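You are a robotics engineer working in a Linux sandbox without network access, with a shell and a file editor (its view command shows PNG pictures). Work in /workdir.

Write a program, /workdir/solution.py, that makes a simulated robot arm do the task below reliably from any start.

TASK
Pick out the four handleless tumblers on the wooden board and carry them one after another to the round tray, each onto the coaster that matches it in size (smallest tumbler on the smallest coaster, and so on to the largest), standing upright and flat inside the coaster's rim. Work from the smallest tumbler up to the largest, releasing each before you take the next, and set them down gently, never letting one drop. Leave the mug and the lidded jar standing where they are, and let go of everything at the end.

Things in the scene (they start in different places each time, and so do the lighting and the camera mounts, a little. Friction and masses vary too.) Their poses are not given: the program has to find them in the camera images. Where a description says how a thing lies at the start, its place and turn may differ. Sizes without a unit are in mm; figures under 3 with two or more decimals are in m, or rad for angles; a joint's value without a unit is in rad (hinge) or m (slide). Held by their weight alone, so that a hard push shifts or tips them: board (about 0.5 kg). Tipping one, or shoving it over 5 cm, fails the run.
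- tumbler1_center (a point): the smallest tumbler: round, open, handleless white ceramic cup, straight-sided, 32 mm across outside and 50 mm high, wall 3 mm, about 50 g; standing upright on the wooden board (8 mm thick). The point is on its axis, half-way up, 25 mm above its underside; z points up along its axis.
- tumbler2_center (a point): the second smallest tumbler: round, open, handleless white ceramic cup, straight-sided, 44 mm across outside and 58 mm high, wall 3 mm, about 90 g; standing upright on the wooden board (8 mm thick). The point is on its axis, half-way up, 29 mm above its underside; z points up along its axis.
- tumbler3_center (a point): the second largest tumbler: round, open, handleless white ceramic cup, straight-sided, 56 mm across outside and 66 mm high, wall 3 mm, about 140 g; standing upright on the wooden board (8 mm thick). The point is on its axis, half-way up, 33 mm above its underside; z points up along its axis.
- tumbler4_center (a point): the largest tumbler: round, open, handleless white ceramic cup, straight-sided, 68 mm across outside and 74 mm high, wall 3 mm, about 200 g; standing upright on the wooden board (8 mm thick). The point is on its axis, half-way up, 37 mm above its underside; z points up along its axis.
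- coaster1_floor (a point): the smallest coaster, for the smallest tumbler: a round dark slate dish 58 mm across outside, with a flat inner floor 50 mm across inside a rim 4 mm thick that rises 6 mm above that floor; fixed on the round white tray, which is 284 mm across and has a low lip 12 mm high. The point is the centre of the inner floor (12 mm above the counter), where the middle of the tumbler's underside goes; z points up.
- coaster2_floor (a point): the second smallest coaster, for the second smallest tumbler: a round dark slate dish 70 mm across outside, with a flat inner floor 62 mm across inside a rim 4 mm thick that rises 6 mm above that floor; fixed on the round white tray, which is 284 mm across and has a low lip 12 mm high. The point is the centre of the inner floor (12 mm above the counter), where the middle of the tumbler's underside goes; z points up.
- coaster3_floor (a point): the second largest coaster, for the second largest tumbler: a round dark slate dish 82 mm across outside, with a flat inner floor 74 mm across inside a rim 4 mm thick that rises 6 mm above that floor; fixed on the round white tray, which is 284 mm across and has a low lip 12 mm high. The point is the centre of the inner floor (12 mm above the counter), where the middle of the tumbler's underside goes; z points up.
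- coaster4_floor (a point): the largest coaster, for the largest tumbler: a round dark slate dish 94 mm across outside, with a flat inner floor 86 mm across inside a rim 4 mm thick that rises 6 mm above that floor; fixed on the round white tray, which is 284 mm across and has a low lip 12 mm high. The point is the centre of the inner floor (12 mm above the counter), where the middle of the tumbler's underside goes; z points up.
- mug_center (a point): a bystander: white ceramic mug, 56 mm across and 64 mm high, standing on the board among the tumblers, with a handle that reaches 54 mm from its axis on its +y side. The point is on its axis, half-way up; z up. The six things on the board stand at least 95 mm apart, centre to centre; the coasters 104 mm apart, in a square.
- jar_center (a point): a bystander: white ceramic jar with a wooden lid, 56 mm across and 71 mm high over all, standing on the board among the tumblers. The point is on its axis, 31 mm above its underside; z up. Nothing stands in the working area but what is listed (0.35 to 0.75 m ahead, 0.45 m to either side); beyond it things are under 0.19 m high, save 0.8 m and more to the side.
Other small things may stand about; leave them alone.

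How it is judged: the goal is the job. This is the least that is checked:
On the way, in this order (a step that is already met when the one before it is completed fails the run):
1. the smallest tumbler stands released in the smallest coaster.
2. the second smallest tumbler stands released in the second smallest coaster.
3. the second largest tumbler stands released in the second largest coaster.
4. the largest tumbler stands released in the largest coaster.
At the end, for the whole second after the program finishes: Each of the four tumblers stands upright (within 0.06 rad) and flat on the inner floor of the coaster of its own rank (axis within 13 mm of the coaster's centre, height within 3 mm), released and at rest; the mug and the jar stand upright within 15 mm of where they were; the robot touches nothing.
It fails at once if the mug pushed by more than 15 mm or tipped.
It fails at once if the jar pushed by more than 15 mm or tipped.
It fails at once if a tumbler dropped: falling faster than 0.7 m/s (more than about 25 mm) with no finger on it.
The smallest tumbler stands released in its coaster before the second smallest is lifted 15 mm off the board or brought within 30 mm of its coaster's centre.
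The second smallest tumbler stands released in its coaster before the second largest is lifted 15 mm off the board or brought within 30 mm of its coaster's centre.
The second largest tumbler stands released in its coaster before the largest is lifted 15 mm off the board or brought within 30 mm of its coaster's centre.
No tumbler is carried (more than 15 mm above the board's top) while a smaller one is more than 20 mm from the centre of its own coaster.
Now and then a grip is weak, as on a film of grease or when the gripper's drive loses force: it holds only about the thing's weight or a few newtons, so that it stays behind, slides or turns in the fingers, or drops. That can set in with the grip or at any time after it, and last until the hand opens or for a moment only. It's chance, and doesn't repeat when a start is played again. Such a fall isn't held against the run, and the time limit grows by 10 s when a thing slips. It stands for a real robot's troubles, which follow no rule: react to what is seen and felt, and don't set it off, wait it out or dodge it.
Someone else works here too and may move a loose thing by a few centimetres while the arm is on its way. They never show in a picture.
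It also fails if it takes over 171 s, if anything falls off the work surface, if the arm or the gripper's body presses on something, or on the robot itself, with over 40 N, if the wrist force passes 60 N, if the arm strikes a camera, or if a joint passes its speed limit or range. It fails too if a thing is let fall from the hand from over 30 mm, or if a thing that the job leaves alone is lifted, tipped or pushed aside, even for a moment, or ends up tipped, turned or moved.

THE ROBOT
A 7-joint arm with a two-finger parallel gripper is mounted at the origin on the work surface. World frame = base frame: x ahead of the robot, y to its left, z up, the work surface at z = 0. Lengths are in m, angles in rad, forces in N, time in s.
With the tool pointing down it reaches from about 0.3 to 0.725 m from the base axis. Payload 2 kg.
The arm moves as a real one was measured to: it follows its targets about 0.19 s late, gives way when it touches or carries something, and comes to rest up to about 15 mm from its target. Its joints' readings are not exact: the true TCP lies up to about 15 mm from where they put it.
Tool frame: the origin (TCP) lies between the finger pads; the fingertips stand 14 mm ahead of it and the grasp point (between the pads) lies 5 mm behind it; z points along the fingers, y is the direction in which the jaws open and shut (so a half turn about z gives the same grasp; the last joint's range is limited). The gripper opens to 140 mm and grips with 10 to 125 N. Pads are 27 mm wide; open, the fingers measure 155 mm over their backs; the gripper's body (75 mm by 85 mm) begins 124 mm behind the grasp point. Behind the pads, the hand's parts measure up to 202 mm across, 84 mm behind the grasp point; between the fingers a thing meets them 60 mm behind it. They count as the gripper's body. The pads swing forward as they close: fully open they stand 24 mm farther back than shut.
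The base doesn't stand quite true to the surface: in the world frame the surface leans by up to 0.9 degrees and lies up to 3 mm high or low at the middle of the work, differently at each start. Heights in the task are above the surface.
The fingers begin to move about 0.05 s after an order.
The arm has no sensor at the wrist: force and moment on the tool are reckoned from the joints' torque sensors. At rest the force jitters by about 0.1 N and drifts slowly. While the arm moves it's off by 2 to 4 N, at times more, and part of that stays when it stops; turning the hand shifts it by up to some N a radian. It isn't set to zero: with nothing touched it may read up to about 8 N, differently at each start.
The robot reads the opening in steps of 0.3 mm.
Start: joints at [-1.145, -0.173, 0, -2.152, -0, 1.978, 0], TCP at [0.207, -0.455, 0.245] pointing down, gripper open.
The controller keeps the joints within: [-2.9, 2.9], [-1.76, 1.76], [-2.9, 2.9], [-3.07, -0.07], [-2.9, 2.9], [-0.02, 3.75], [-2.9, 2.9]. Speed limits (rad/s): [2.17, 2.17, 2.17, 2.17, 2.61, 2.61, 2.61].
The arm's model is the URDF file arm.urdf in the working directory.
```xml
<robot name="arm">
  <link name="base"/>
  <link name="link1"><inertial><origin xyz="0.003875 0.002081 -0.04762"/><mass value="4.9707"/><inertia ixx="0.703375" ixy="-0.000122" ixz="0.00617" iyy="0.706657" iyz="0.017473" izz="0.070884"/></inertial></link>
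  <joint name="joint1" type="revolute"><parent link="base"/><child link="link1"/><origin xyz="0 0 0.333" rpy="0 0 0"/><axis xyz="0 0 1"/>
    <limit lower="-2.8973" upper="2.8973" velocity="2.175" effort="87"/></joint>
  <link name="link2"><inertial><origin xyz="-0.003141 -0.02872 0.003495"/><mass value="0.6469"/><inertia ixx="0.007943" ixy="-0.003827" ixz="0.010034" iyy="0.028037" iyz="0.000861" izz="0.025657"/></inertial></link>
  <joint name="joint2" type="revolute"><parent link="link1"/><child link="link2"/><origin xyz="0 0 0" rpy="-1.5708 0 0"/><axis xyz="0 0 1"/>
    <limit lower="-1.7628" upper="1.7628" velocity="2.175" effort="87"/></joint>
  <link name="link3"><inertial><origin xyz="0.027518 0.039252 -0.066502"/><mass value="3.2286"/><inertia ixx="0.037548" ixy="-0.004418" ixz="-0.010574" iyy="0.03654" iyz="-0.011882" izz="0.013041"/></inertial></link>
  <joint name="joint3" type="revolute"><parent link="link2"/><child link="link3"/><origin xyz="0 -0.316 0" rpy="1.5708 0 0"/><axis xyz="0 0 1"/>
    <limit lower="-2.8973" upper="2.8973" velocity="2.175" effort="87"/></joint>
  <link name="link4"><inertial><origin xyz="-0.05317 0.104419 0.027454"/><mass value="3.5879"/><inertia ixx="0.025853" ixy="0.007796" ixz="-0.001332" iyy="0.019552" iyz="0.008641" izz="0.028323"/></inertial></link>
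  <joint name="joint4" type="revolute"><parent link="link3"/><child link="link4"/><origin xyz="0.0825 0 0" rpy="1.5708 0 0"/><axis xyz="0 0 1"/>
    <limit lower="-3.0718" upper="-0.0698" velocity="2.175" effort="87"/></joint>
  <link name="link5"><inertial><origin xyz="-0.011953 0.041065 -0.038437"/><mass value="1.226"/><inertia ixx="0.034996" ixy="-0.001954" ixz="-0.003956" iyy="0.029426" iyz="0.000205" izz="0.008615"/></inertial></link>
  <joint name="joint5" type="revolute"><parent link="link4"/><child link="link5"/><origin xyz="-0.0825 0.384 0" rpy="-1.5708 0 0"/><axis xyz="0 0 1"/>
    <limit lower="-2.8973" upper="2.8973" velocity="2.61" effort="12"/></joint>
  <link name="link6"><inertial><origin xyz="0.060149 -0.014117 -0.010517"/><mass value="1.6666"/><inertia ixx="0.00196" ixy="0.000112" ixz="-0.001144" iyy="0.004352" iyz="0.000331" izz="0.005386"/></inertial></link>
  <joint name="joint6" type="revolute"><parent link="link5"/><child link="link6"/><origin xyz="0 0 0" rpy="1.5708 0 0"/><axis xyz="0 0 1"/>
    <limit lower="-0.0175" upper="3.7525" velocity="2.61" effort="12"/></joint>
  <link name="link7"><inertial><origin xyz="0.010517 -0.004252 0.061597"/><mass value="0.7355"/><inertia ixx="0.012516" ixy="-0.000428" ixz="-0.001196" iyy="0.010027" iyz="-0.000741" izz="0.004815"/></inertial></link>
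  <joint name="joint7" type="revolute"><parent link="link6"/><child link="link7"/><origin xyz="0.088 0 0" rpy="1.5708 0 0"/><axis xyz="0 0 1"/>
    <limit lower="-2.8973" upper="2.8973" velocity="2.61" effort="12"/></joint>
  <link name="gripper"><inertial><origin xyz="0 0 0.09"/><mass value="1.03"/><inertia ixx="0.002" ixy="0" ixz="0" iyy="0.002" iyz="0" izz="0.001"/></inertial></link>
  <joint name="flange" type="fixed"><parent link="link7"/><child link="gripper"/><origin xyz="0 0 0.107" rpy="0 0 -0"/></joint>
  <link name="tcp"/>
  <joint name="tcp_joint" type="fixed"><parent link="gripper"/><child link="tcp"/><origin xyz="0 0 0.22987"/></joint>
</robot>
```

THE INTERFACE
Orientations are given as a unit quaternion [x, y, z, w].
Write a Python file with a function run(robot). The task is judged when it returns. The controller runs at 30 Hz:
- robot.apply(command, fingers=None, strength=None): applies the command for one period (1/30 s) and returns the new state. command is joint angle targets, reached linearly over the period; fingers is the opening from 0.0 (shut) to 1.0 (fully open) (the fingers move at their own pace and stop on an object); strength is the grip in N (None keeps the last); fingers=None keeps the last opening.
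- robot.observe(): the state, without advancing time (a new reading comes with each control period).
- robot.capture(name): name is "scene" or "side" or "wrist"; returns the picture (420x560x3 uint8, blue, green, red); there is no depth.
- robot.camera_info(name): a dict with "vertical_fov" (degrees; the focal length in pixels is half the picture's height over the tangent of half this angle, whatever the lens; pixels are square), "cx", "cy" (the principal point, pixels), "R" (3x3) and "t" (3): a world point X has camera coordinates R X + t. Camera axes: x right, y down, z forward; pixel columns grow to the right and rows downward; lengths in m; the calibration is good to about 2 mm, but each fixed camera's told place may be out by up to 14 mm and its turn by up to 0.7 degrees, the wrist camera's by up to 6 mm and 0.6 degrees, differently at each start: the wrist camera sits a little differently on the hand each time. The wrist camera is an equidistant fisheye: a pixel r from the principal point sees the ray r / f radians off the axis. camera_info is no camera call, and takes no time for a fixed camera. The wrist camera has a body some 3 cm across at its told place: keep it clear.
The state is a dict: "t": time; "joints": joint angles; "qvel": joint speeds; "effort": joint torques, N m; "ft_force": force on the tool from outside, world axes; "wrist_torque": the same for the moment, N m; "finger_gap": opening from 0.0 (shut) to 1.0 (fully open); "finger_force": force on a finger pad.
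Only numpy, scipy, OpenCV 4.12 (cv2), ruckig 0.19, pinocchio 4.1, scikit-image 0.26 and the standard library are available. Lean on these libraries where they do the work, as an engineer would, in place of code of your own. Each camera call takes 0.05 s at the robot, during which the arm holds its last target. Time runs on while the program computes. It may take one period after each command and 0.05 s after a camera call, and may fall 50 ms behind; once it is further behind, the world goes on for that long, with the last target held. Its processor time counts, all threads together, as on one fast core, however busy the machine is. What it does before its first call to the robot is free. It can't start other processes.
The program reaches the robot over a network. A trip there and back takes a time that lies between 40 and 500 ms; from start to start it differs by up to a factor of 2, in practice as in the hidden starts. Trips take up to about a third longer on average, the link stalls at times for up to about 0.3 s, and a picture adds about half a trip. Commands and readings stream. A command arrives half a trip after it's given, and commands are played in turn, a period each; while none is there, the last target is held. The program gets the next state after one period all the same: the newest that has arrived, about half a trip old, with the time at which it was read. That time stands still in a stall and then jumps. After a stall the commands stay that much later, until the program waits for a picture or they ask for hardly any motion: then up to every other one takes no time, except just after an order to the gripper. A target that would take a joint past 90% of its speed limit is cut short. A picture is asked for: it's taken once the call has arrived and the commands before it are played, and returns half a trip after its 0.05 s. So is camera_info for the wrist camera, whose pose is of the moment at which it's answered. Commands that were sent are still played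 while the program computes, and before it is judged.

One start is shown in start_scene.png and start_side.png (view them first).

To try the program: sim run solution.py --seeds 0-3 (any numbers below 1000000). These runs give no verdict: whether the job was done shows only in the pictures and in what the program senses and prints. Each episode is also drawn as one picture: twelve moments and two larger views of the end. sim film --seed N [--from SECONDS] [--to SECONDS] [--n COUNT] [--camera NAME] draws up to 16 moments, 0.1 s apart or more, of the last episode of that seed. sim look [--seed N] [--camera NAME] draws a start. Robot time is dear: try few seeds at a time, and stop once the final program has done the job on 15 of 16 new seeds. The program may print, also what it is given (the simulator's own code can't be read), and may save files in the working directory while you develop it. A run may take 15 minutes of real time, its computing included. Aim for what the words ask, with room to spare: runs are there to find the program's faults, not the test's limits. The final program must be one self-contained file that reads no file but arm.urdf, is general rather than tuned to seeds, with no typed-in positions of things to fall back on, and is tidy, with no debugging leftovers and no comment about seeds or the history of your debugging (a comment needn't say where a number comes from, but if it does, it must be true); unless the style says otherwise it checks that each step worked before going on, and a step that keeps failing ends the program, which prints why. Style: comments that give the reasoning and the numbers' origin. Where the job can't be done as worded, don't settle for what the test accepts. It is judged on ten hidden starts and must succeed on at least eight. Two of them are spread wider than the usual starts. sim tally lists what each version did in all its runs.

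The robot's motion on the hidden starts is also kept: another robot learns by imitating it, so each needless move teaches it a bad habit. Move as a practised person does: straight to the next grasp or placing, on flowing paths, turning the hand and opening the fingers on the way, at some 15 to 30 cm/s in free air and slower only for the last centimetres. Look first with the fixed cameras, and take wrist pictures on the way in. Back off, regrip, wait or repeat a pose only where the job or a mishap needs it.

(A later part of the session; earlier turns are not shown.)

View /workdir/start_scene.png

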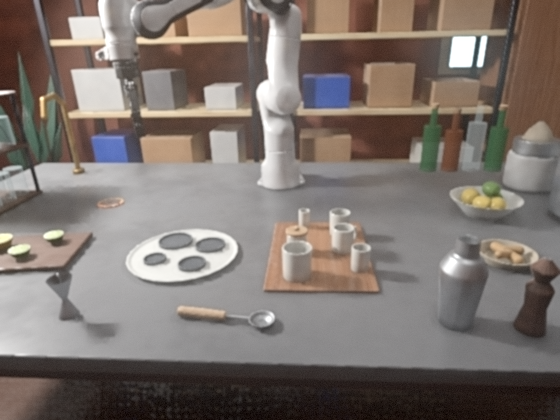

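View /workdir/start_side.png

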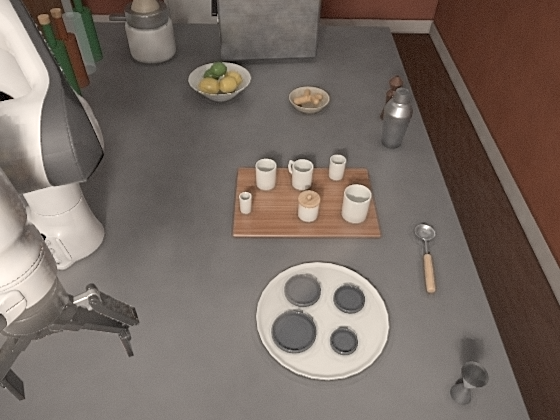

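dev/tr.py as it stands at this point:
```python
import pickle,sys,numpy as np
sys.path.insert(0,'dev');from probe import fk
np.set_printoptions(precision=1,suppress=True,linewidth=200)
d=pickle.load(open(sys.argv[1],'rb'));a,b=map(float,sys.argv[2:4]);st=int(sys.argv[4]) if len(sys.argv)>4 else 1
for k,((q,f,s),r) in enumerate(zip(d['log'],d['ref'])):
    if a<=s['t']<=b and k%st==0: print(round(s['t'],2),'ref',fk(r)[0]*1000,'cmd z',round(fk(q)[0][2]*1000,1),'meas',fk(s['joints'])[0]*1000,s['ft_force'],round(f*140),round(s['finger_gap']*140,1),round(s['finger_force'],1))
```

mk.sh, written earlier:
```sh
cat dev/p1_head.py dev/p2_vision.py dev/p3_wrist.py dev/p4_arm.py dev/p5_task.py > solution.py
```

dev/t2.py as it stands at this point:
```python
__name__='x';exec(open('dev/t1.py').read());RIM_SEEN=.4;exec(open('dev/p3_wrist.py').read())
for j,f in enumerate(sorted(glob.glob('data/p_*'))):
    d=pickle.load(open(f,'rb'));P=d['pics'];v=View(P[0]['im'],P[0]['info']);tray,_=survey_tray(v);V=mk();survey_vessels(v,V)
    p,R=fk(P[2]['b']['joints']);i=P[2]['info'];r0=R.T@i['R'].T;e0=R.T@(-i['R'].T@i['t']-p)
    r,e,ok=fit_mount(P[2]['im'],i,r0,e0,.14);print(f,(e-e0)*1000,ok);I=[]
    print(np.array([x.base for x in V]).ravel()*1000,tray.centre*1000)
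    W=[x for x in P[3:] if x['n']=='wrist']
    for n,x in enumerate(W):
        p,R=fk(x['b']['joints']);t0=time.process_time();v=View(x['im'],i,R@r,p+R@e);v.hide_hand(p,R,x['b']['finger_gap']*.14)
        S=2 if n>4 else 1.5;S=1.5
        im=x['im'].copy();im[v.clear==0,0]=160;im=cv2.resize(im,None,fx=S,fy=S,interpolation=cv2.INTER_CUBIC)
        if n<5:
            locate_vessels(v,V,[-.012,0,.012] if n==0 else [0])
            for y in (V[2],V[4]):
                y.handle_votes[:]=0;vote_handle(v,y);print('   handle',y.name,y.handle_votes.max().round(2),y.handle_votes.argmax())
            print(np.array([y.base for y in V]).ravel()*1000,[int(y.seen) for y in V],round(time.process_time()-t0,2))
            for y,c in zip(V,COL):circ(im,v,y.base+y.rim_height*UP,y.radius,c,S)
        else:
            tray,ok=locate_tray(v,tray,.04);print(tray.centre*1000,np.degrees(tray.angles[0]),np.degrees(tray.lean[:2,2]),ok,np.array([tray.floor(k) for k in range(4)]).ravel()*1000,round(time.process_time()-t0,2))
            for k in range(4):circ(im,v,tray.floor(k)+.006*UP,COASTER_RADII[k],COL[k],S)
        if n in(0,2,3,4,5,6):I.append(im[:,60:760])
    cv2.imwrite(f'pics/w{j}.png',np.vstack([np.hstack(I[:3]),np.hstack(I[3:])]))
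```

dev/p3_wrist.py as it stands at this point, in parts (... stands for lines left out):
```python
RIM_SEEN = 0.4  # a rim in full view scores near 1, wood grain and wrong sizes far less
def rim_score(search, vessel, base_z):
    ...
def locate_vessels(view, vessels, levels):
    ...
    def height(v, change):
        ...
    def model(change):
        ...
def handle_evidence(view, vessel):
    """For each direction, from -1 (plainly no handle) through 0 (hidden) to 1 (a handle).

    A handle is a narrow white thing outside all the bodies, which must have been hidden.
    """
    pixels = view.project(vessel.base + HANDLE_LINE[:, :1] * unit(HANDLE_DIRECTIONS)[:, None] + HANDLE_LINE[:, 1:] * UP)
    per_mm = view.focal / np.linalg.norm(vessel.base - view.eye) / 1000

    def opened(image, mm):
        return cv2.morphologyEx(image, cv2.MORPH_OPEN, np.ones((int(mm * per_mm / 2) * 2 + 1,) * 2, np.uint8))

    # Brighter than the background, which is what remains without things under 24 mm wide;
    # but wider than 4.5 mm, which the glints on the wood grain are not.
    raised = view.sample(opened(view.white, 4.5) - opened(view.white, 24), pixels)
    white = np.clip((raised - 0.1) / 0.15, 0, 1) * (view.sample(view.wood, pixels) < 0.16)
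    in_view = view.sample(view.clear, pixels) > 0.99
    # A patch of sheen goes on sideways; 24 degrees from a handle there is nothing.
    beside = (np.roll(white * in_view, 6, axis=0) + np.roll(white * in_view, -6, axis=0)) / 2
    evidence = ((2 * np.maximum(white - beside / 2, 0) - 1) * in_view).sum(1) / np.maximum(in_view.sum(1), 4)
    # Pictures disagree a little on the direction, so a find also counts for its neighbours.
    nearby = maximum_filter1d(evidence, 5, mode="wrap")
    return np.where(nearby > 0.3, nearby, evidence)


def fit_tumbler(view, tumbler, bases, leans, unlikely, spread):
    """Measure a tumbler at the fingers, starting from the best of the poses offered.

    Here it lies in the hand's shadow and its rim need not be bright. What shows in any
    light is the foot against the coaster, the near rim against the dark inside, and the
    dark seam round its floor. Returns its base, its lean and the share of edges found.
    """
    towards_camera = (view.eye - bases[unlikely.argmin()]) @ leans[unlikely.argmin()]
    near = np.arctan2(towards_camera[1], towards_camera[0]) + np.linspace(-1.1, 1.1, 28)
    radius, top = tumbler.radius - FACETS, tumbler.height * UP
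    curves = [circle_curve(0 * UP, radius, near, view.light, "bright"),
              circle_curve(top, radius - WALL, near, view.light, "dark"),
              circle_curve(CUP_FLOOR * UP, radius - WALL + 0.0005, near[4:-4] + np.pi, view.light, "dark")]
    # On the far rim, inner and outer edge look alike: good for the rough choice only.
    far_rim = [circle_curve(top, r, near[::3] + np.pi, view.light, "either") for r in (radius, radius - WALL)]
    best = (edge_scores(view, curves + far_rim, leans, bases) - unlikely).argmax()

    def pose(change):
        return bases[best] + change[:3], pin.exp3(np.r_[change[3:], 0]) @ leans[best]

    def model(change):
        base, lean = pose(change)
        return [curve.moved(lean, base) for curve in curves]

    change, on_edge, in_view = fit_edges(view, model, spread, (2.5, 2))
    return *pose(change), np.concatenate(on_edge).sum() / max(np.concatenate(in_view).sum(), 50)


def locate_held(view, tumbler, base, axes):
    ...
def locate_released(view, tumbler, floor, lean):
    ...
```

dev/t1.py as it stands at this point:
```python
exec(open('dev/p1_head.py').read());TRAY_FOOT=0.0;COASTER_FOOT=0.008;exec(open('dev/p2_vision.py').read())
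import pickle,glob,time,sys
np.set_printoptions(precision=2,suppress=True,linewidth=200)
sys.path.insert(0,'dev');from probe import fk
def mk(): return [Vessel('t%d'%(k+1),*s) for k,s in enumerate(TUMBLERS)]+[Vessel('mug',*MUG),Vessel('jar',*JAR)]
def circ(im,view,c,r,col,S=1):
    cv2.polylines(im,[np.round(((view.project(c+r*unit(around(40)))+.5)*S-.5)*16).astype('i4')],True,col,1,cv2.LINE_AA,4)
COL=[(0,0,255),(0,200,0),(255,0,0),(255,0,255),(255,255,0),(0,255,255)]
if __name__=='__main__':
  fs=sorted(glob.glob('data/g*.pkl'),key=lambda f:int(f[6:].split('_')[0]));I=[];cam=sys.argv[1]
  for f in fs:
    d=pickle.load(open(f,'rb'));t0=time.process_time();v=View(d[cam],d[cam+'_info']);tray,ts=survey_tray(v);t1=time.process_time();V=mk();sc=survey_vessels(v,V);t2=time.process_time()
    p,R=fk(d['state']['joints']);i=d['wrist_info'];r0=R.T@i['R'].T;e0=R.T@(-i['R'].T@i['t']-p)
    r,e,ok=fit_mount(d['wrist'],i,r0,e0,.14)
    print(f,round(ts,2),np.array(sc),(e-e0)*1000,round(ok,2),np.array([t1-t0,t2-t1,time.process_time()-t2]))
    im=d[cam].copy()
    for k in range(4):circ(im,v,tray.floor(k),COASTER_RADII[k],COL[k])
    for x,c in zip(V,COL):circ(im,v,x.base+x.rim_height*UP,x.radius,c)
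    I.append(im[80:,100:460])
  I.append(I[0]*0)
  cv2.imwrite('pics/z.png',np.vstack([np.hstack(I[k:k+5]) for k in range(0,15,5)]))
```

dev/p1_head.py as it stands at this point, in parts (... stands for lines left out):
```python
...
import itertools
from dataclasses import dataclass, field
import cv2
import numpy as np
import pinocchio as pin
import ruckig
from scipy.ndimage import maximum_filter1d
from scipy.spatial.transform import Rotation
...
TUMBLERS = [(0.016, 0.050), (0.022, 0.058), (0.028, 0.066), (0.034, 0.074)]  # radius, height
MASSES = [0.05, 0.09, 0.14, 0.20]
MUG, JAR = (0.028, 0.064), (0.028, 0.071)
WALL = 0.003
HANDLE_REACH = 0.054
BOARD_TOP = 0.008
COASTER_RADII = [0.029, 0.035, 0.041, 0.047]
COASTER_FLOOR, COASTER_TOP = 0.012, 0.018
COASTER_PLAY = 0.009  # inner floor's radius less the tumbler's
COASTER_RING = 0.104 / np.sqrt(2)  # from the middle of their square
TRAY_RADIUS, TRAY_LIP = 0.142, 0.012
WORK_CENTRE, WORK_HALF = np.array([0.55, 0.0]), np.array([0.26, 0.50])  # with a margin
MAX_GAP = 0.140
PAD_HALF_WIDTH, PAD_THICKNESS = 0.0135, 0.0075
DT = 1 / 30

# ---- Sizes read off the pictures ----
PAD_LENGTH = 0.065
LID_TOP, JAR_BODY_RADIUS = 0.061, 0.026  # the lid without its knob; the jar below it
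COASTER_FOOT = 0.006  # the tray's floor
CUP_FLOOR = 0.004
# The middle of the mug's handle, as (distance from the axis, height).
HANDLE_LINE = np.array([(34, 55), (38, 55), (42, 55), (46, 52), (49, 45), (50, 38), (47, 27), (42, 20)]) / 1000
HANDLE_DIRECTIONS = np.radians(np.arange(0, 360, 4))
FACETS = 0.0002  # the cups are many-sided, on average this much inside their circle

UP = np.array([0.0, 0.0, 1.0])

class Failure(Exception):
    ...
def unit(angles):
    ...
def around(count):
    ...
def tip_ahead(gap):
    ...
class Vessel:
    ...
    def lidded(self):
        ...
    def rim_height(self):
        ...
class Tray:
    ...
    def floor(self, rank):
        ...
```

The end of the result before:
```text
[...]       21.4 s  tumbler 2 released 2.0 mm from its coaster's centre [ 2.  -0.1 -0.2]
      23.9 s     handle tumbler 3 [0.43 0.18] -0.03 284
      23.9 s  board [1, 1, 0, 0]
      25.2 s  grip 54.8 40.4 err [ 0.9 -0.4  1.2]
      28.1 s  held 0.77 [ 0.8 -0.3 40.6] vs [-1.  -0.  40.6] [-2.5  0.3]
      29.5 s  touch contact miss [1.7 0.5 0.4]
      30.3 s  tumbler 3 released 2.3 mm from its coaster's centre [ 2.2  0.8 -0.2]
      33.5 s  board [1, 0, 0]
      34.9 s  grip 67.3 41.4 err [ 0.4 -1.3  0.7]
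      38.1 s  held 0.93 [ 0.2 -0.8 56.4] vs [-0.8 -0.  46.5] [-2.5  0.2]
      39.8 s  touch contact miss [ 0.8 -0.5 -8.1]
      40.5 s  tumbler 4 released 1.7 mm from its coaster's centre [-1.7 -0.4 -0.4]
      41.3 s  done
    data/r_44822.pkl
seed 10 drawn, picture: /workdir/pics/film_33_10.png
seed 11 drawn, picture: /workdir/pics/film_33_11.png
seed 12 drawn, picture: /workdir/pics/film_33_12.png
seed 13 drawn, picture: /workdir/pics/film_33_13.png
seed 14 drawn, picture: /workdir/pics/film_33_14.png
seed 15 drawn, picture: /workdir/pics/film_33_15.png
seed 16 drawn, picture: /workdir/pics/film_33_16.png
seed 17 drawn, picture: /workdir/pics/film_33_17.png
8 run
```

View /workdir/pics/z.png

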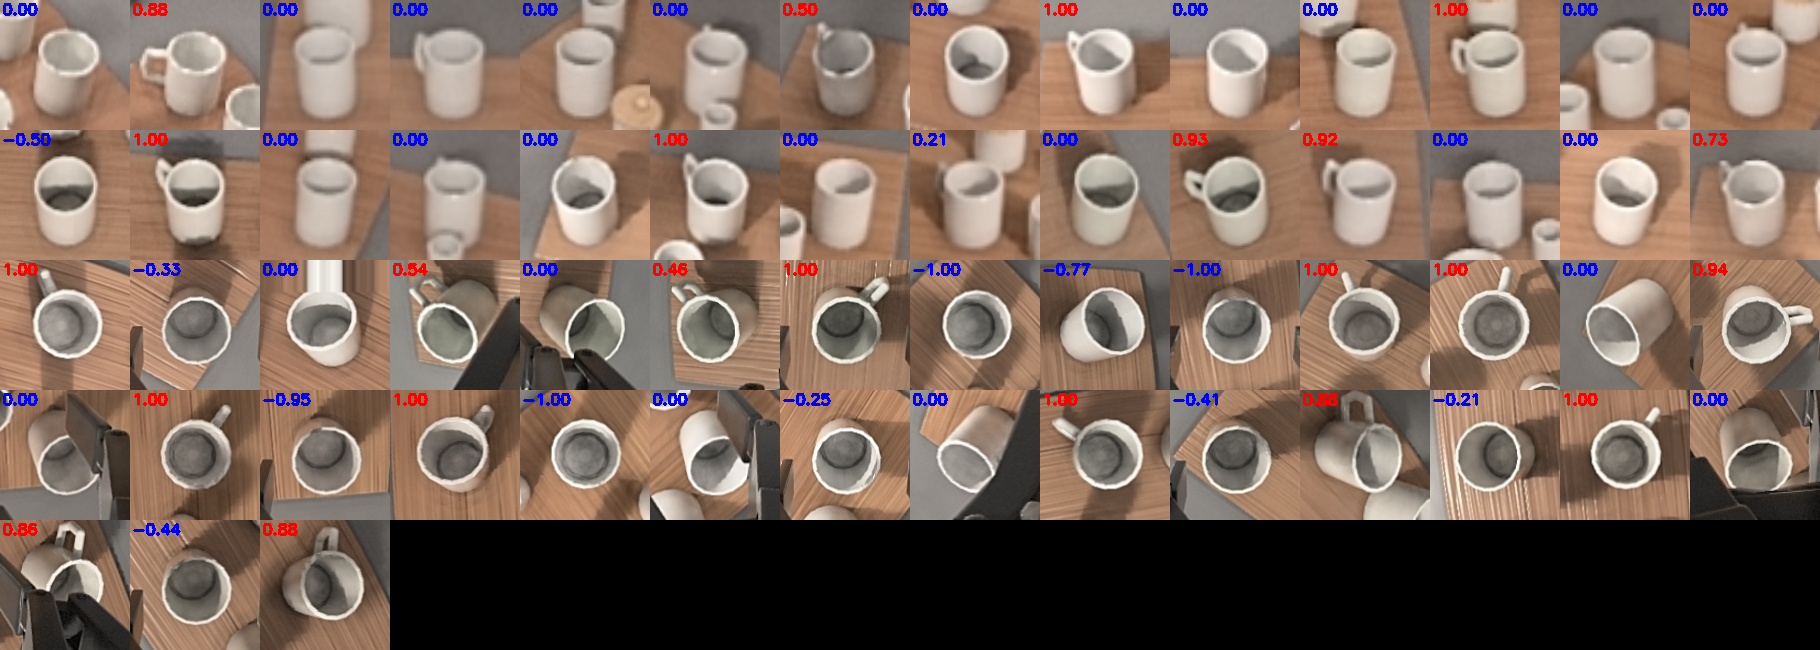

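```bash
cd /workdir; python dev/tr.py data/r_87982.pkl 12.8 15 2; OMP_NUM_THREADS=1 python dev/replay.py data/r_16929.pkl data/r_65905.pkl data/r_91600.pkl >/dev/null; python - <<'E'
import pickle,cv2,numpy as np
d=pickle.load(open('data/r_87982.pkl','rb'));cv2.imwrite('pics/w0.png',np.hstack([p['im'] for p in d['pics'][-3:]]))
E
```

View /workdir/pics/b.png

View /workdir/pics/w0.png

```text
12.83 ref [607.  -50.9  48.7] cmd z 52.6 meas [606.1 -51.   48.8] [ 1.9 -1.   2.1] 0 70.0 0.0
12.9 ref [607.  -50.9  48.7] cmd z 52.0 meas [606.2 -51.   48.5] [ 1.6 -0.6  2.7] 0 70.0 0.0
12.95 ref [607.  -50.9  48.7] cmd z 52.1 meas [606.3 -51.   48.5] [ 1.5 -0.5  2.4] 0 70.0 0.0
13.03 ref [607.  -50.9  48.7] cmd z 52.2 meas [606.3 -51.   48.5] [ 1.7 -0.5  2.1] 0 60.1 0.0
13.1 ref [607.  -50.9  48.7] cmd z 52.2 meas [606.3 -51.   48.6] [ 1.9 -0.2 13.9] 0 43.6 13.2
13.15 ref [607.  -50.9  48.8] cmd z 57.7 meas [607.  -51.1  49.7] [ 1.4 -0.6  1.6] 0 42.6 39.7
13.22 ref [607.  -50.9  49.7] cmd z 68.4 meas [606.9 -51.1  49.6] [ 2.1 -0.8  0.9] 0 42.6 39.7
13.29 ref [607.  -50.9  53. ] cmd z 79.9 meas [606.9 -51.1  49.6] [ 2.3 -0.7  1.2] 0 42.6 39.7
13.37 ref [607.  -50.9  59.5] cmd z 88.0 meas [606.9 -51.1  49.6] [ 2.2 -0.6  1.2] 0 42.6 39.7
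13.43 ref [607.  -50.9  68.1] cmd z 93.8 meas [606.9 -51.1  49.6] [ 2.4 -0.8  1.4] 0 42.6 39.7
13.5 ref [607.  -50.9  77.1] cmd z 97.5 meas [606.9 -51.1  49.9] [ 2.9 -0.9  0.5] 0 42.6 39.7
13.57 ref [606.6 -50.2  84.9] cmd z 97.9 meas [606.5 -51.   52.1] [ 3.1 -1.  -0.2] 0 42.6 39.7
13.63 ref [605.5 -47.6  89.9] cmd z 95.8 meas [606.1 -51.   57.4] [ 3.3 -0.8 -1.1] 0 42.6 39.1
13.7 ref [603.  -42.1  91.8] cmd z 96.8 meas [606.1 -51.   65.5] [ 1.5 -1.  -1. ] 0 41.9 25.9
13.75 ref [599.1 -33.4  92.1] cmd z 99.3 meas [606.2 -51.   72.2] [ 2.2 -1.  -1.1] 0 42.2 12.0
13.81 ref [593.7 -21.7  92.1] cmd z 99.9 meas [606.4 -50.9  79.8] [ 1.4 -1.4 -1.3] 0 42.2 10.3
13.88 ref [587.1  -7.   92.1] cmd z 99.5 meas [605.9 -49.   87.3] [ 1.5 -1.8 -0.4] 0 42.2 8.6
13.97 ref [579.6   9.6  92.1] cmd z 99.0 meas [604.  -42.7  91.4] [ 3.3 -4.3  2.3] 0 39.9 0.0
14.03 ref [571.8  26.9  92.1] cmd z 97.7 meas [600.5 -35.1  92.3] [ 3.1 -4.   2.2] 0 16.2 0.0
14.1 ref [565.1  41.5  92.1] cmd z 97.1 meas [594.8 -21.8  92.7] [ 3.7 -3.3  2.5] 0 0.3 0.0
14.17 ref [560.   52.8  92.1] cmd z 96.9 meas [588.3  -6.9  92.8] [ 2.2 -1.   2.5] 0 0.0 0.0
14.22 ref [556.5  60.5  92.1] cmd z 96.6 meas [581.7   7.8  92.8] [ 2.4 -1.   1. ] 0 0.0 0.0
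14.3 ref [554.6  64.8  92.1] cmd z 96.3 meas [572.6  27.3  92.7] [ 1.8 -0.5  1.4] 0 0.0 0.0
14.37 ref [554.2  65.7  92.1] cmd z 96.7 meas [565.4  42.6  92.7] [ 1.6  0.7 -0.1] 0 0.0 0.0
14.43 ref [554.2  65.7  92.4] cmd z 104.5 meas [559.9  54.   92.8] [0.2 0.5 0.6] 100 0.0 0.0
14.5 ref [554.2  65.7  94.4] cmd z 117.0 meas [556.2  61.6  92.9] [-0.5  0.4  0.4] 100 0.0 0.0
14.56 ref [554.2  65.7  99.7] cmd z 129.1 meas [554.4  65.3  92.9] [0.3 0.2 0.3] 100 0.0 0.0
14.63 ref [554.2  65.7 108.4] cmd z 139.4 meas [553.7  66.4  92.9] [ 0.7 -0.8  0.7] 100 2.3 0.0
14.68 ref [554.2  65.7 119.2] cmd z 147.4 meas [553.7  66.3  92.9] [ 0.8 -0.8  0.6] 100 14.2 0.0
14.77 ref [554.2  65.7 130.5] cmd z 152.9 meas [553.8  66.3  94.2] [ 0.3 -1.  -0.8] 100 35.0 0.0
14.83 ref [554.2  65.7 140.5] cmd z 154.4 meas [553.2  66.2  98.3] [ 0.6 -0.1 -1.4] 100 51.5 0.0
14.88 ref [554.2  65.7 147.6] cmd z 154.0 meas [552.9  66.1 102.8] [ 1.6 -0.8 -0.5] 100 62.0 0.0
14.96 ref [554.2  65.7 151.1] cmd z 154.4 meas [552.9  66.1 115.3] [ 0.9  0.2 -0.1] 100 82.8 0.0
```

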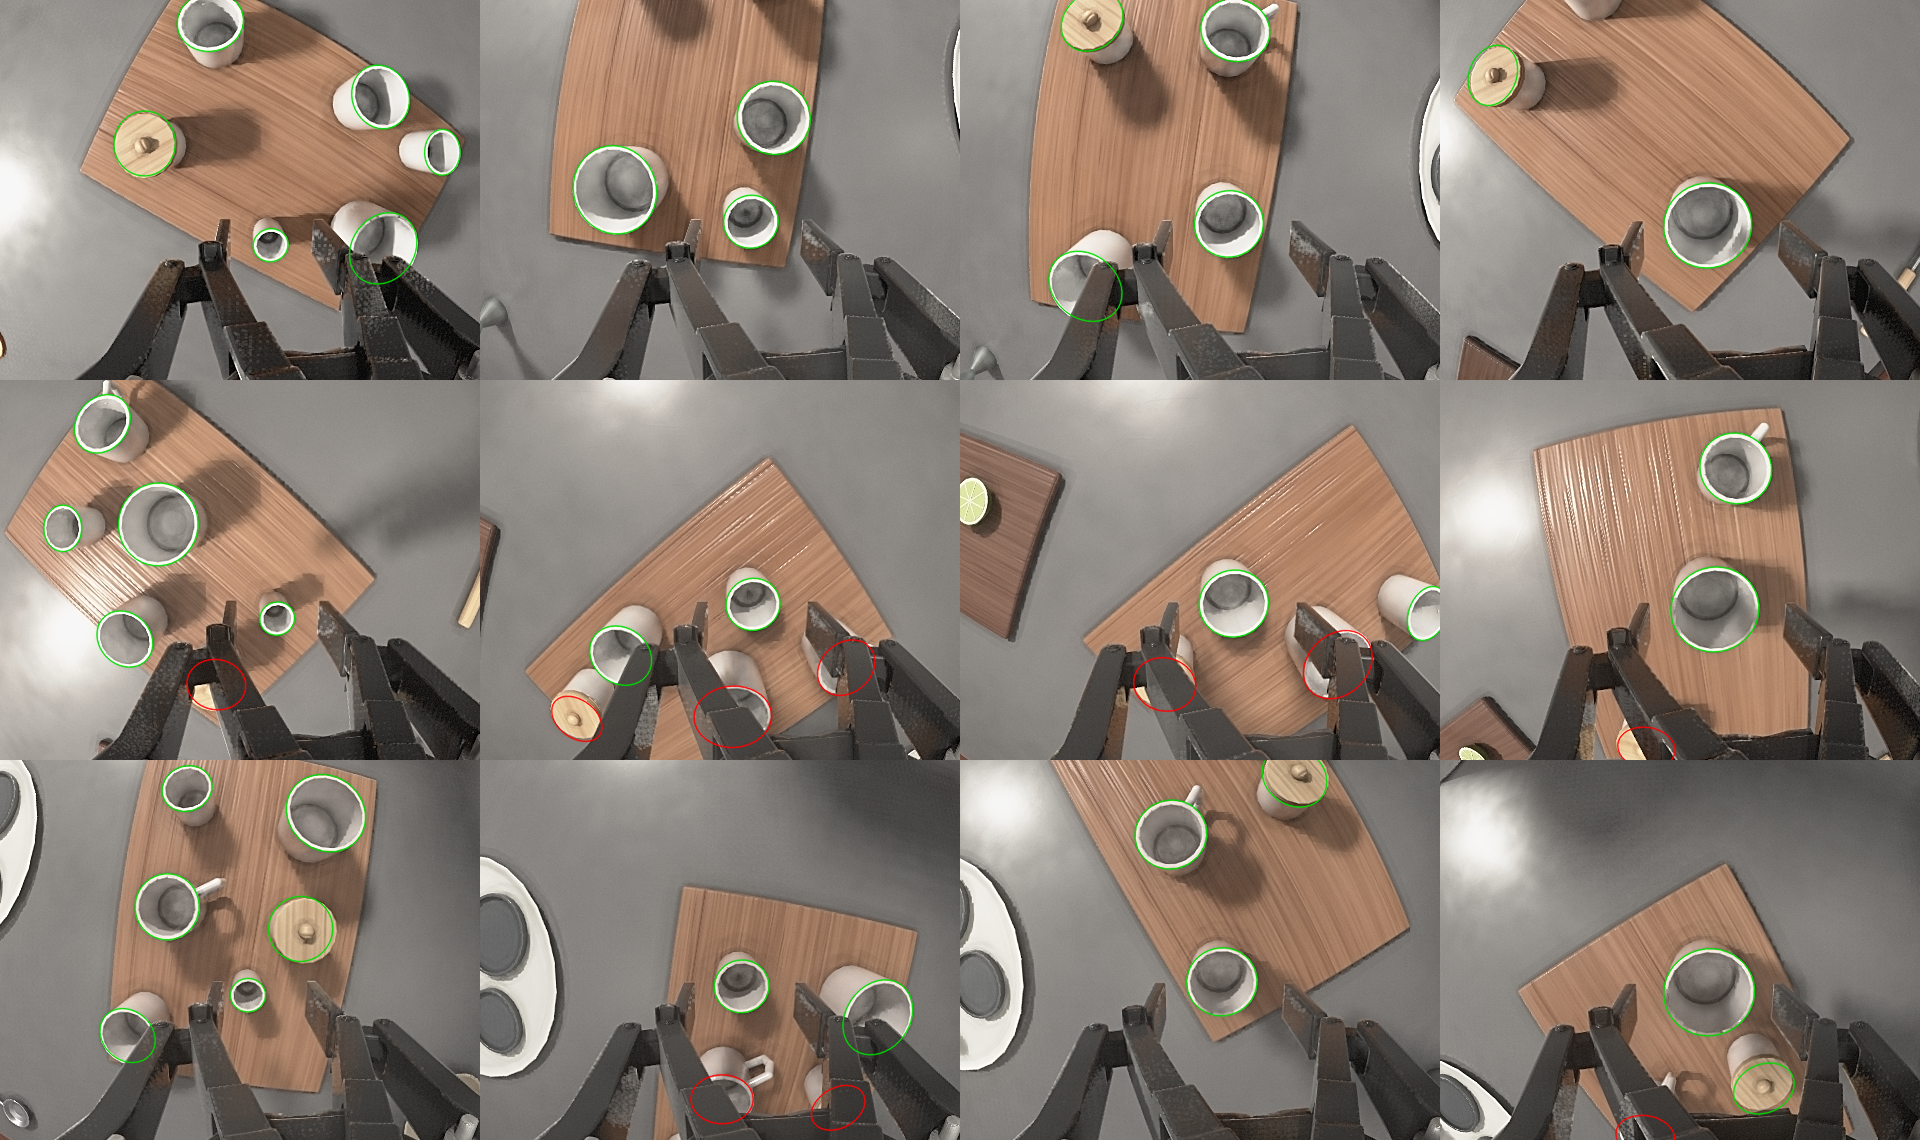

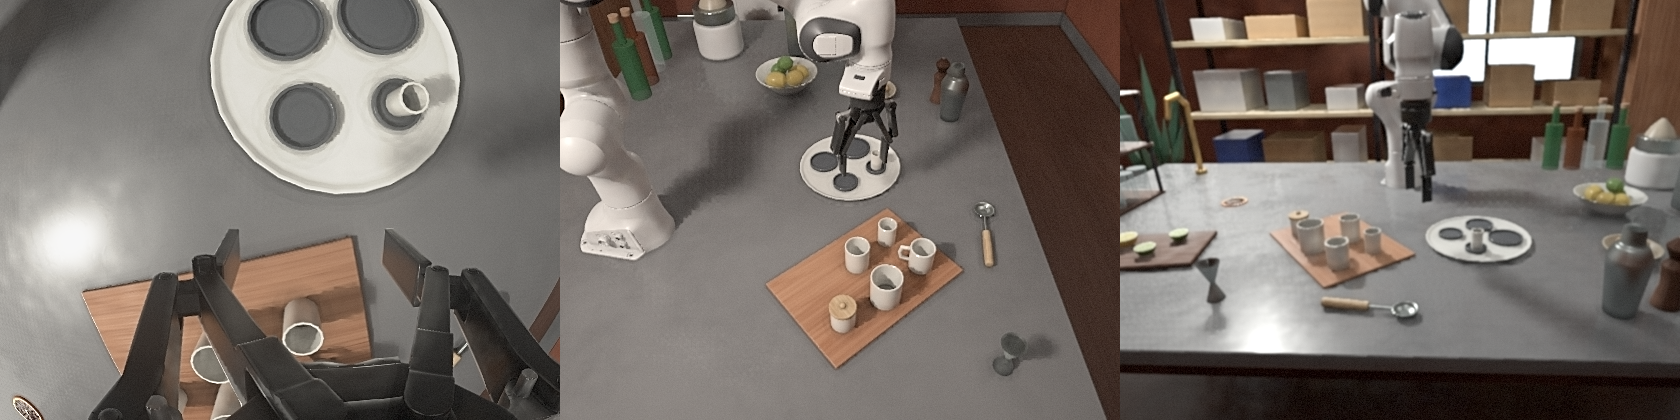

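```bash
cd /workdir; python - <<'E'
s=open('dev/p3_wrist.py').read()
s=s.replace('''    raised = view.sample(opened(view.white, 4.5) - opened(view.white, 24), pixels)
    white = np.clip((raised - 0.1) / 0.15, 0, 1)''','''    # The counter is bluer than the board, but no greener, so both colours must show it.
    raised = np.minimum(*(view.sample(opened(c, 4.5) - opened(c, 24), pixels) for c in (view.white, view.light)))
    white = np.clip((raised - 0.08) / 0.15, 0, 1)''')
open('dev/p3_wrist.py','w').write(s)
E
sh dev/mk.sh;OMP_NUM_THREADS=1 python dev/t5.py; cp pics/z.png pics/w0.png
sed '/^for f in sys.argv/,$d' dev/replay.py > dev/rbase.py; cat > dev/t6.py <<'E'
exec(open('dev/rbase.py').read())
from sol import *
lr=mod.locate_released;Z=[]
def l3(view,t,floor,lean):
    r=lr(view,t,floor,lean);b=r[0].copy();b[2]=floor[2]
    tc=view.eye-b;near=np.arctan2(tc[1],tc[0])+np.linspace(-1.1,1.1,28);R=t.radius-FACETS;top=t.height*UP
    C=[circle_curve(0*UP,R,near,view.light,'bright'),circle_curve(top,R-WALL,near,view.light,'dark'),circle_curve(.004*UP,R-WALL+.0005,near[4:-4]+np.pi,view.light,'dark'),circle_curve(top,R-WALL,near+np.pi,view.light,'dark'),circle_curve(top,R,near,view.light,'bright')]
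    o=[t.radius]
    for c in C:
        c=c.moved(lean,b);p,n,w,_=find_edge(view,c,3.5);e=((p-view.project(c.points))*n).sum(1)*np.linalg.norm(c.points-view.eye,axis=1)/view.focal*1000
        o.append(np.median(e[w>.3]) if (w>.3).sum()>5 else np.nan)
    Z.append(o);return r
mod.locate_released=l3;mod.Job.say=lambda *a:0
for f in sys.argv[1:]:P=Play(pickle.load(open(f,'rb')));mod.run(P)
Z=np.array(Z);np.set_printoptions(precision=2,suppress=True)
for r in np.unique(Z[:,0]):z=Z[Z[:,0]==r,1:];print(r,len(z),np.nanmedian(z,0),np.nanstd(z,0))
E
OMP_NUM_THREADS=1 python dev/t6.py data/r_{25652,85019,75397,53782,95731,4256,16929,65905,14128,91600,44822}.pkl
```

View /workdir/pics/w0.png

```text
0.016 11 [-1.15  0.45 -0.58  0.    0.  ] [0.27 0.13 0.23 0.3  0.39]
0.022 11 [-0.77  0.38 -0.96  0.16  0.15] [0.29 0.23 0.32 0.41 0.58]
0.028 11 [-0.95  0.28 -0.82  0.    0.  ] [0.28 0.31 0.4  0.44 0.54]
0.034 11 [-0.78  0.43 -0.64 -0.08  0.64] [0.27 0.37 0.29 0.32 0.4 ]
```

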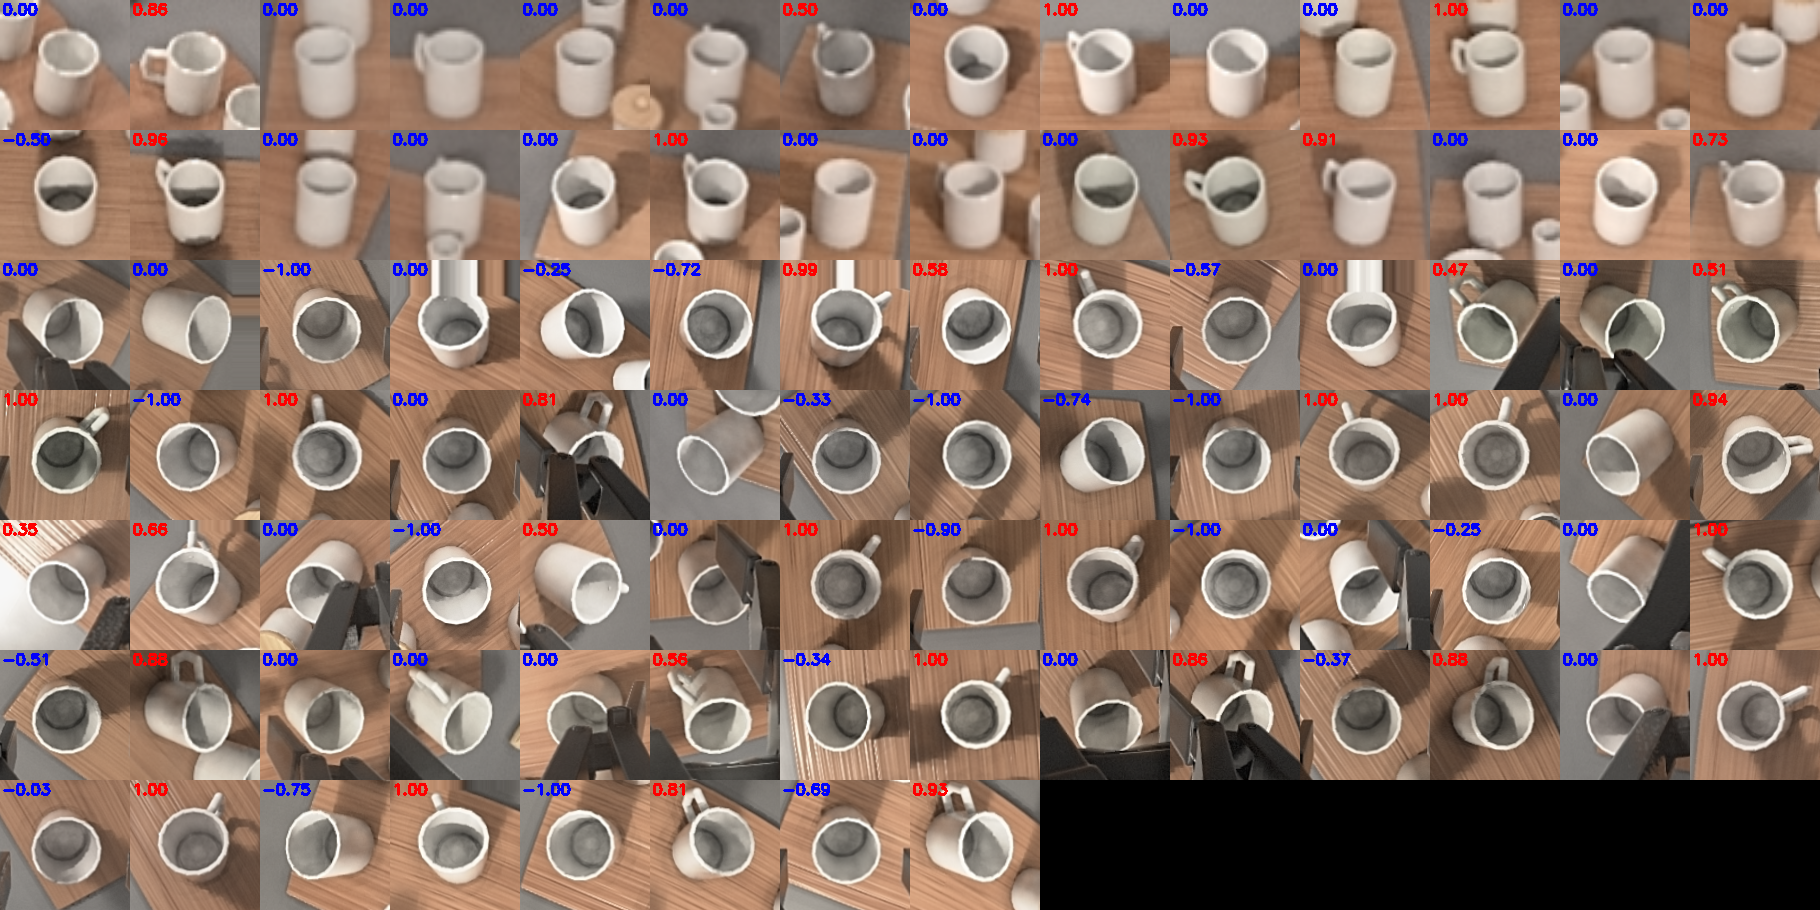

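```bash
cd /workdir; python - <<'E'
s=open('dev/p3_wrist.py').read()
s=s.replace('''    in_view = view.sample(view.clear, pixels) > 0.99
    # A patch''','''    # It is of the same ceramic as the rim, so even in shade it is not far darker.
    rim = view.project(vessel.base + vessel.height * UP + (vessel.radius - WALL / 2) * unit(around(24))[None])
    white *= np.clip((view.sample(view.light, pixels) - np.median(view.sample(view.light, rim)) + 0.6) / 0.2, 0, 1)
    in_view = view.sample(view.clear, pixels) > 0.99
    # A patch''')
s=s.replace("circle_curve(0 * UP, radius, near","circle_curve(0 * UP, radius - FOOT_ROUNDING, near").replace("radius - WALL + 0.0005","radius - WALL")
open('dev/p3_wrist.py','w').write(s)
s=open('dev/p1_head.py').read()
s=s.replace("CUP_FLOOR = 0.004\n","CUP_FLOOR, FOOT_ROUNDING = 0.004, 0.001\n")
open('dev/p1_head.py','w').write(s)
E
sh dev/mk.sh;OMP_NUM_THREADS=1 python dev/t5.py; cp pics/z.png pics/w0.png; OMP_NUM_THREADS=1 python dev/replay.py data/r_{25652,85019,75397,53782,95731,4256,16929,65905,14128,91600,44822}.pkl | grep 'held\|touch\|released [01]\.[0-9][0-9] ' | cut -c10- | paste - - -
```

View /workdir/pics/w0.png

```text
 held 1.00 [-3.2 -0.5 33.6] vs [-2.1 -0.  33.6] [-0.7  0.3]	 touch contact miss [-0.   1.6 -2. ]	 released 0.99 [-0.3  0.1]
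 held 0.99 [-3.7 -0.3 32.3] vs [-2.6 -0.  32.3] [-0.5  0.3]	 touch contact miss [ 0.   1.6 -1. ]	 released 0.97 [-0.2 -0.2]
 held 0.97 [-1.5 -0.7 37.3] vs [-0.6 -0.  37.3] [-0.8  0.3]	 touch contact miss [ 0.5  0.5 -0.2]	 released 1.00 [-0.2 -0.2]
 held 0.97 [-1.3  0.1 44.5] vs [-1.8 -0.  44.5] [-3.2  0.1]	 touch contact miss [-0.2  0.   2.7]	 released 0.91 [-0.1 -0.2]
 held 0.75 [-2.8 -0.3 33.3] vs [-0.8  0.  33.3] [-0.8  0.3]	 touch contact miss [-0.8 -0.7 -1.4]	 released 1.00 [-0.4 -0.1]
 held 1.00 [-1.2 -0.5 33.1] vs [-0.1 -0.  33.1] [-0.1  0.6]	 touch contact miss [-0.3  1.5 -1.1]	 released 0.99 [-0.1 -0.3]
 held 1.00 [-1.2 -0.3 37.7] vs [-0.4  0.  37.7] [-1.   0.3]	 touch contact miss [ 1.7 -0.4  0.2]	 released 1.00 [-0.4 -0.6]
 held 0.99 [ 0.1  0.6 45.3] vs [-1.5  0.  45.3] [-0.8 -0.5]	 touch contact miss [ 0.9 -0.4 -0.3]	 released 1.00 [-0.3 -0.6]
 held 0.88 [-4.  -0.5 32.8] vs [-2.9 -0.  32.8] [-0.4 -0.2]	 touch contact miss [ 0.7 -0.2 -1.6]	 released 1.00 [-0.   0.5]
 held 0.90 [-2.4 -0.4 32.9] vs [-1.4 -0.  32.9] [-1.  -0.2]	 touch contact miss [-0.8 -0.1  0.6]	 released 1.00 [ 0.4 -0.4]
 held 0.91 [-1.2 -0.5 38.1] vs [-0.8 -0.  38.1] [-1.1 -0.2]	 touch contact miss [ 0.2 -0.1 -2.2]	 released 0.99 [ 0.3 -0.3]
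 held 0.88 [-1.6 -0.6 44.4] vs [-1.1 -0.  44.3] [-0.7 -0. ]	 touch contact miss [0.1 0.8 1.2]	 released 1.00 [ 0.2 -0.3]
 held 0.97 [-2.2 -0.3 34.6] vs [-0.7 -0.  34.6] [-1.1  0.3]	 touch contact miss [ 0.9  1.  -0.5]	 released 1.00 [-0.1 -0.4]
 held 0.96 [-1.6 -0.1 32.8] vs [-0.7 -0.  32.9] [-1.1  0.1]	 touch contact miss [-1.1  0.4 -2.8]	 released 0.95 [ 0.1 -0.5]
 held 0.95 [-0.8 -0.1 37.9] vs [-1.  -0.  37.9] [-1.7  0.2]	 touch contact miss [-1.1 -0.2  1.9]	 released 0.95 [-0.1 -0.6]
 held 0.99 [-1.1  0.  45.2] vs [-1.5  0.  45.2] [-1.1  0.2]	 touch contact miss [ 0.1 -2.3  3.2]	 released 1.00 [ 0.  -0.7]
 held 0.70 [-3.1 -0.4 35.5] vs [-1.4 -0.  35.4] [-0.5 -0. ]	 touch contact miss [ 0.6 -0.1 -0.6]	 released 1.00 [-0.2  0.4]
 held 0.99 [-1.9 -0.4 35.1] vs [-0.8 -0.  35.1] [-0.3 -0. ]	 touch contact miss [-1.3  1.9  0.2]	 released 1.00 [-0.3 -0.2]
 held 0.97 [-2.7 -0.4 39.4] vs [-1.2 -0.  39.3] [0.3 0.3]	 touch contact miss [0.7 1.8 1.6]	 released 1.00 [-0.1 -0.1]
 held 1.00 [-3.1 -0.7 46. ] vs [-1.5 -0.  46. ] [0.  0.6]	 touch contact miss [0.9 0.4 2.6]	 released 0.95 [-0.4 -0.3]
 held 1.00 [-1.1 -0.9 35.6] vs [-1.  -0.  35.6] [-0.9  0.5]	 touch contact miss [ 0.8  0.6 -3.5]	 released 0.96 [-0.6  0.2]
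 held 0.93 [-1.9 -0.9 34.4] vs [-1.3 -0.  34.4] [-0.9  0.8]	 touch contact miss [1.9 1.2 0.3]	 released 1.00 [-0.2 -0.1]
 held 1.00 [-0.9 -0.5 39.5] vs [-1.1 -0.  39.5] [-1.7  0.9]	 touch contact miss [1.3 1.9 2.9]	 released 1.00 [-0.3  0.1]
 held 0.68 [ 1.9 -0.  47.1] vs [-0.3 -0.  47.2] [-2.8  0.2]	 touch contact miss [ 0.8 -0.4 -0.6]	 released 0.88 [-0.2 -0.2]
 held 0.85 [-0.1 -0.4 35.6] vs [ 0.3 -0.  35.6] [-2.8 -0. ]	 touch contact miss [ 1.7 -1.2 -4.5]	 released 1.00 [-0.7 -0.1]
 held 0.99 [ 0.4  0.6 35. ] vs [-0.1 -0.  35. ] [-1.4 -0.5]	 touch contact miss [-1.5 -1.2  1.8]	 released 1.00 [-0.4 -0.3]
 held 0.97 [ 0.5  0.6 40. ] vs [-0.4 -0.  40. ] [-1.4 -0.6]	 touch contact miss [-0.3 -0.  -2.8]	 released 1.00 [-0.3 -0.5]
 held 0.97 [ 1.7  0.2 46.7] vs [ 0.2  0.  46.7] [-2.4  0. ]	 touch contact miss [-2.2  0.6  1.9]	 released 0.97 [-0.4 -0.2]
 held 0.89 [-0.6 -0.2 35.9] vs [ 0.6 -0.  35.9] [-1.   0.2]	 touch contact miss [-0.3 -2.4 -0.9]	 released 1.00 [-0.4 -0.6]
 held 1.00 [-0.4  0.3 36. ] vs [-0.7  0.  36. ] [ 0.2 -0.2]	 touch contact miss [ 1.3 -0.3  1.1]	 released 1.00 [-0.4 -0.7]
 held 0.99 [-1.2  0.6 41. ] vs [-1.6  0.  41. ] [ 0.5 -0.5]	 touch contact miss [ 0.5 -0.3 -4. ]	 released 1.00 [-0.  -0.5]
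 held 0.99 [-0.5  0.3 46.3] vs [-0.6 -0.  46.3] [-0.6 -0. ]	 touch contact miss [ 0.2 -0.  -0.4]	 released 0.97 [-0.2 -0.3]
 held 0.93 [ 0.3  0.  35.8] vs [ 0.4 -0.  35.8] [-2.4 -0. ]	 touch contact miss [ 0.1 -1.3  0.9]	 released 1.00 [-0.5 -0.1]
 held 1.00 [ 0.7  0.  35.3] vs [ 0.1  0.  35.3] [-1.5  0.3]	 touch contact miss [-0.8 -0.6  2.9]	 released 1.00 [-0.5 -0.4]
 held 0.99 [ 1.4  0.6 40.2] vs [-0.2 -0.  40.1] [-2.2 -0.4]	 touch contact miss [-0.9  0.2  0.3]	 released 1.00 [-0.3 -0.3]
 held 1.00 [ 1.3  0.7 46.5] vs [-0.1  0.  46.5] [-2.  -0.8]	 touch contact miss [ 0.8 -0.7  1.3]	 released 1.00 [-0.2 -1. ]
 held 1.00 [-0.  -0.4 36.1] vs [-0.2 -0.  36.1] [-2.8 -0. ]	 touch contact miss [ 0.8  0.1 -4.6]	 released 1.00 [-0.9 -0.7]
 held 0.95 [ 0.1  0.1 35.1] vs [-0.8  0.  35.1] [-2.6 -0.1]	 touch contact miss [ 0.5  0.3 -1.7]	 released 0.96 [-0.6 -0.5]
 held 1.00 [ 0.3 -0.3 42.3] vs [-0.6 -0.  42.3] [-2.7  0.2]	 touch contact miss [ 0.4 -0.6 -0.5]	 released 1.00 [-0.9 -0.4]
 held 1.00 [ 1.7 -0.1 55.7] vs [-0.6 -0.  45.8] [-2.3 -0.3]	 touch contact miss [ 0.8  0.1 -5.2]	 released 1.00 [-0.3 -0.8]
 held 1.00 [-2.4  0.3 36.1] vs [-1.6 -0.  36. ] [-0.3  0. ]	 touch contact miss [ 1.1  0.8 -0.8]	 released 1.00 [-0.5  0. ]
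 held 0.96 [-3.8 -0.6 28.8] vs [-0.8 -0.  35.7] [-0.4  0.9]	 touch contact miss [-0.9 -0.2  6.9]	 released 0.99 [-0.2 -0.4]
 held 0.97 [-0.6 -0.8 40.6] vs [-1.  -0.  40.6] [-1.   0.7]	 touch contact miss [0.6 1.4 0.4]	 released 0.96 [ 0.2 -0.5]
 held 0.76 [-2.6 -0.3 46.6] vs [-0.8 -0.  46.5] [ 0.1 -0.1]	 touch contact miss [-2.1  0.   1.7]	 released 0.86 [0.1 0. ]
```

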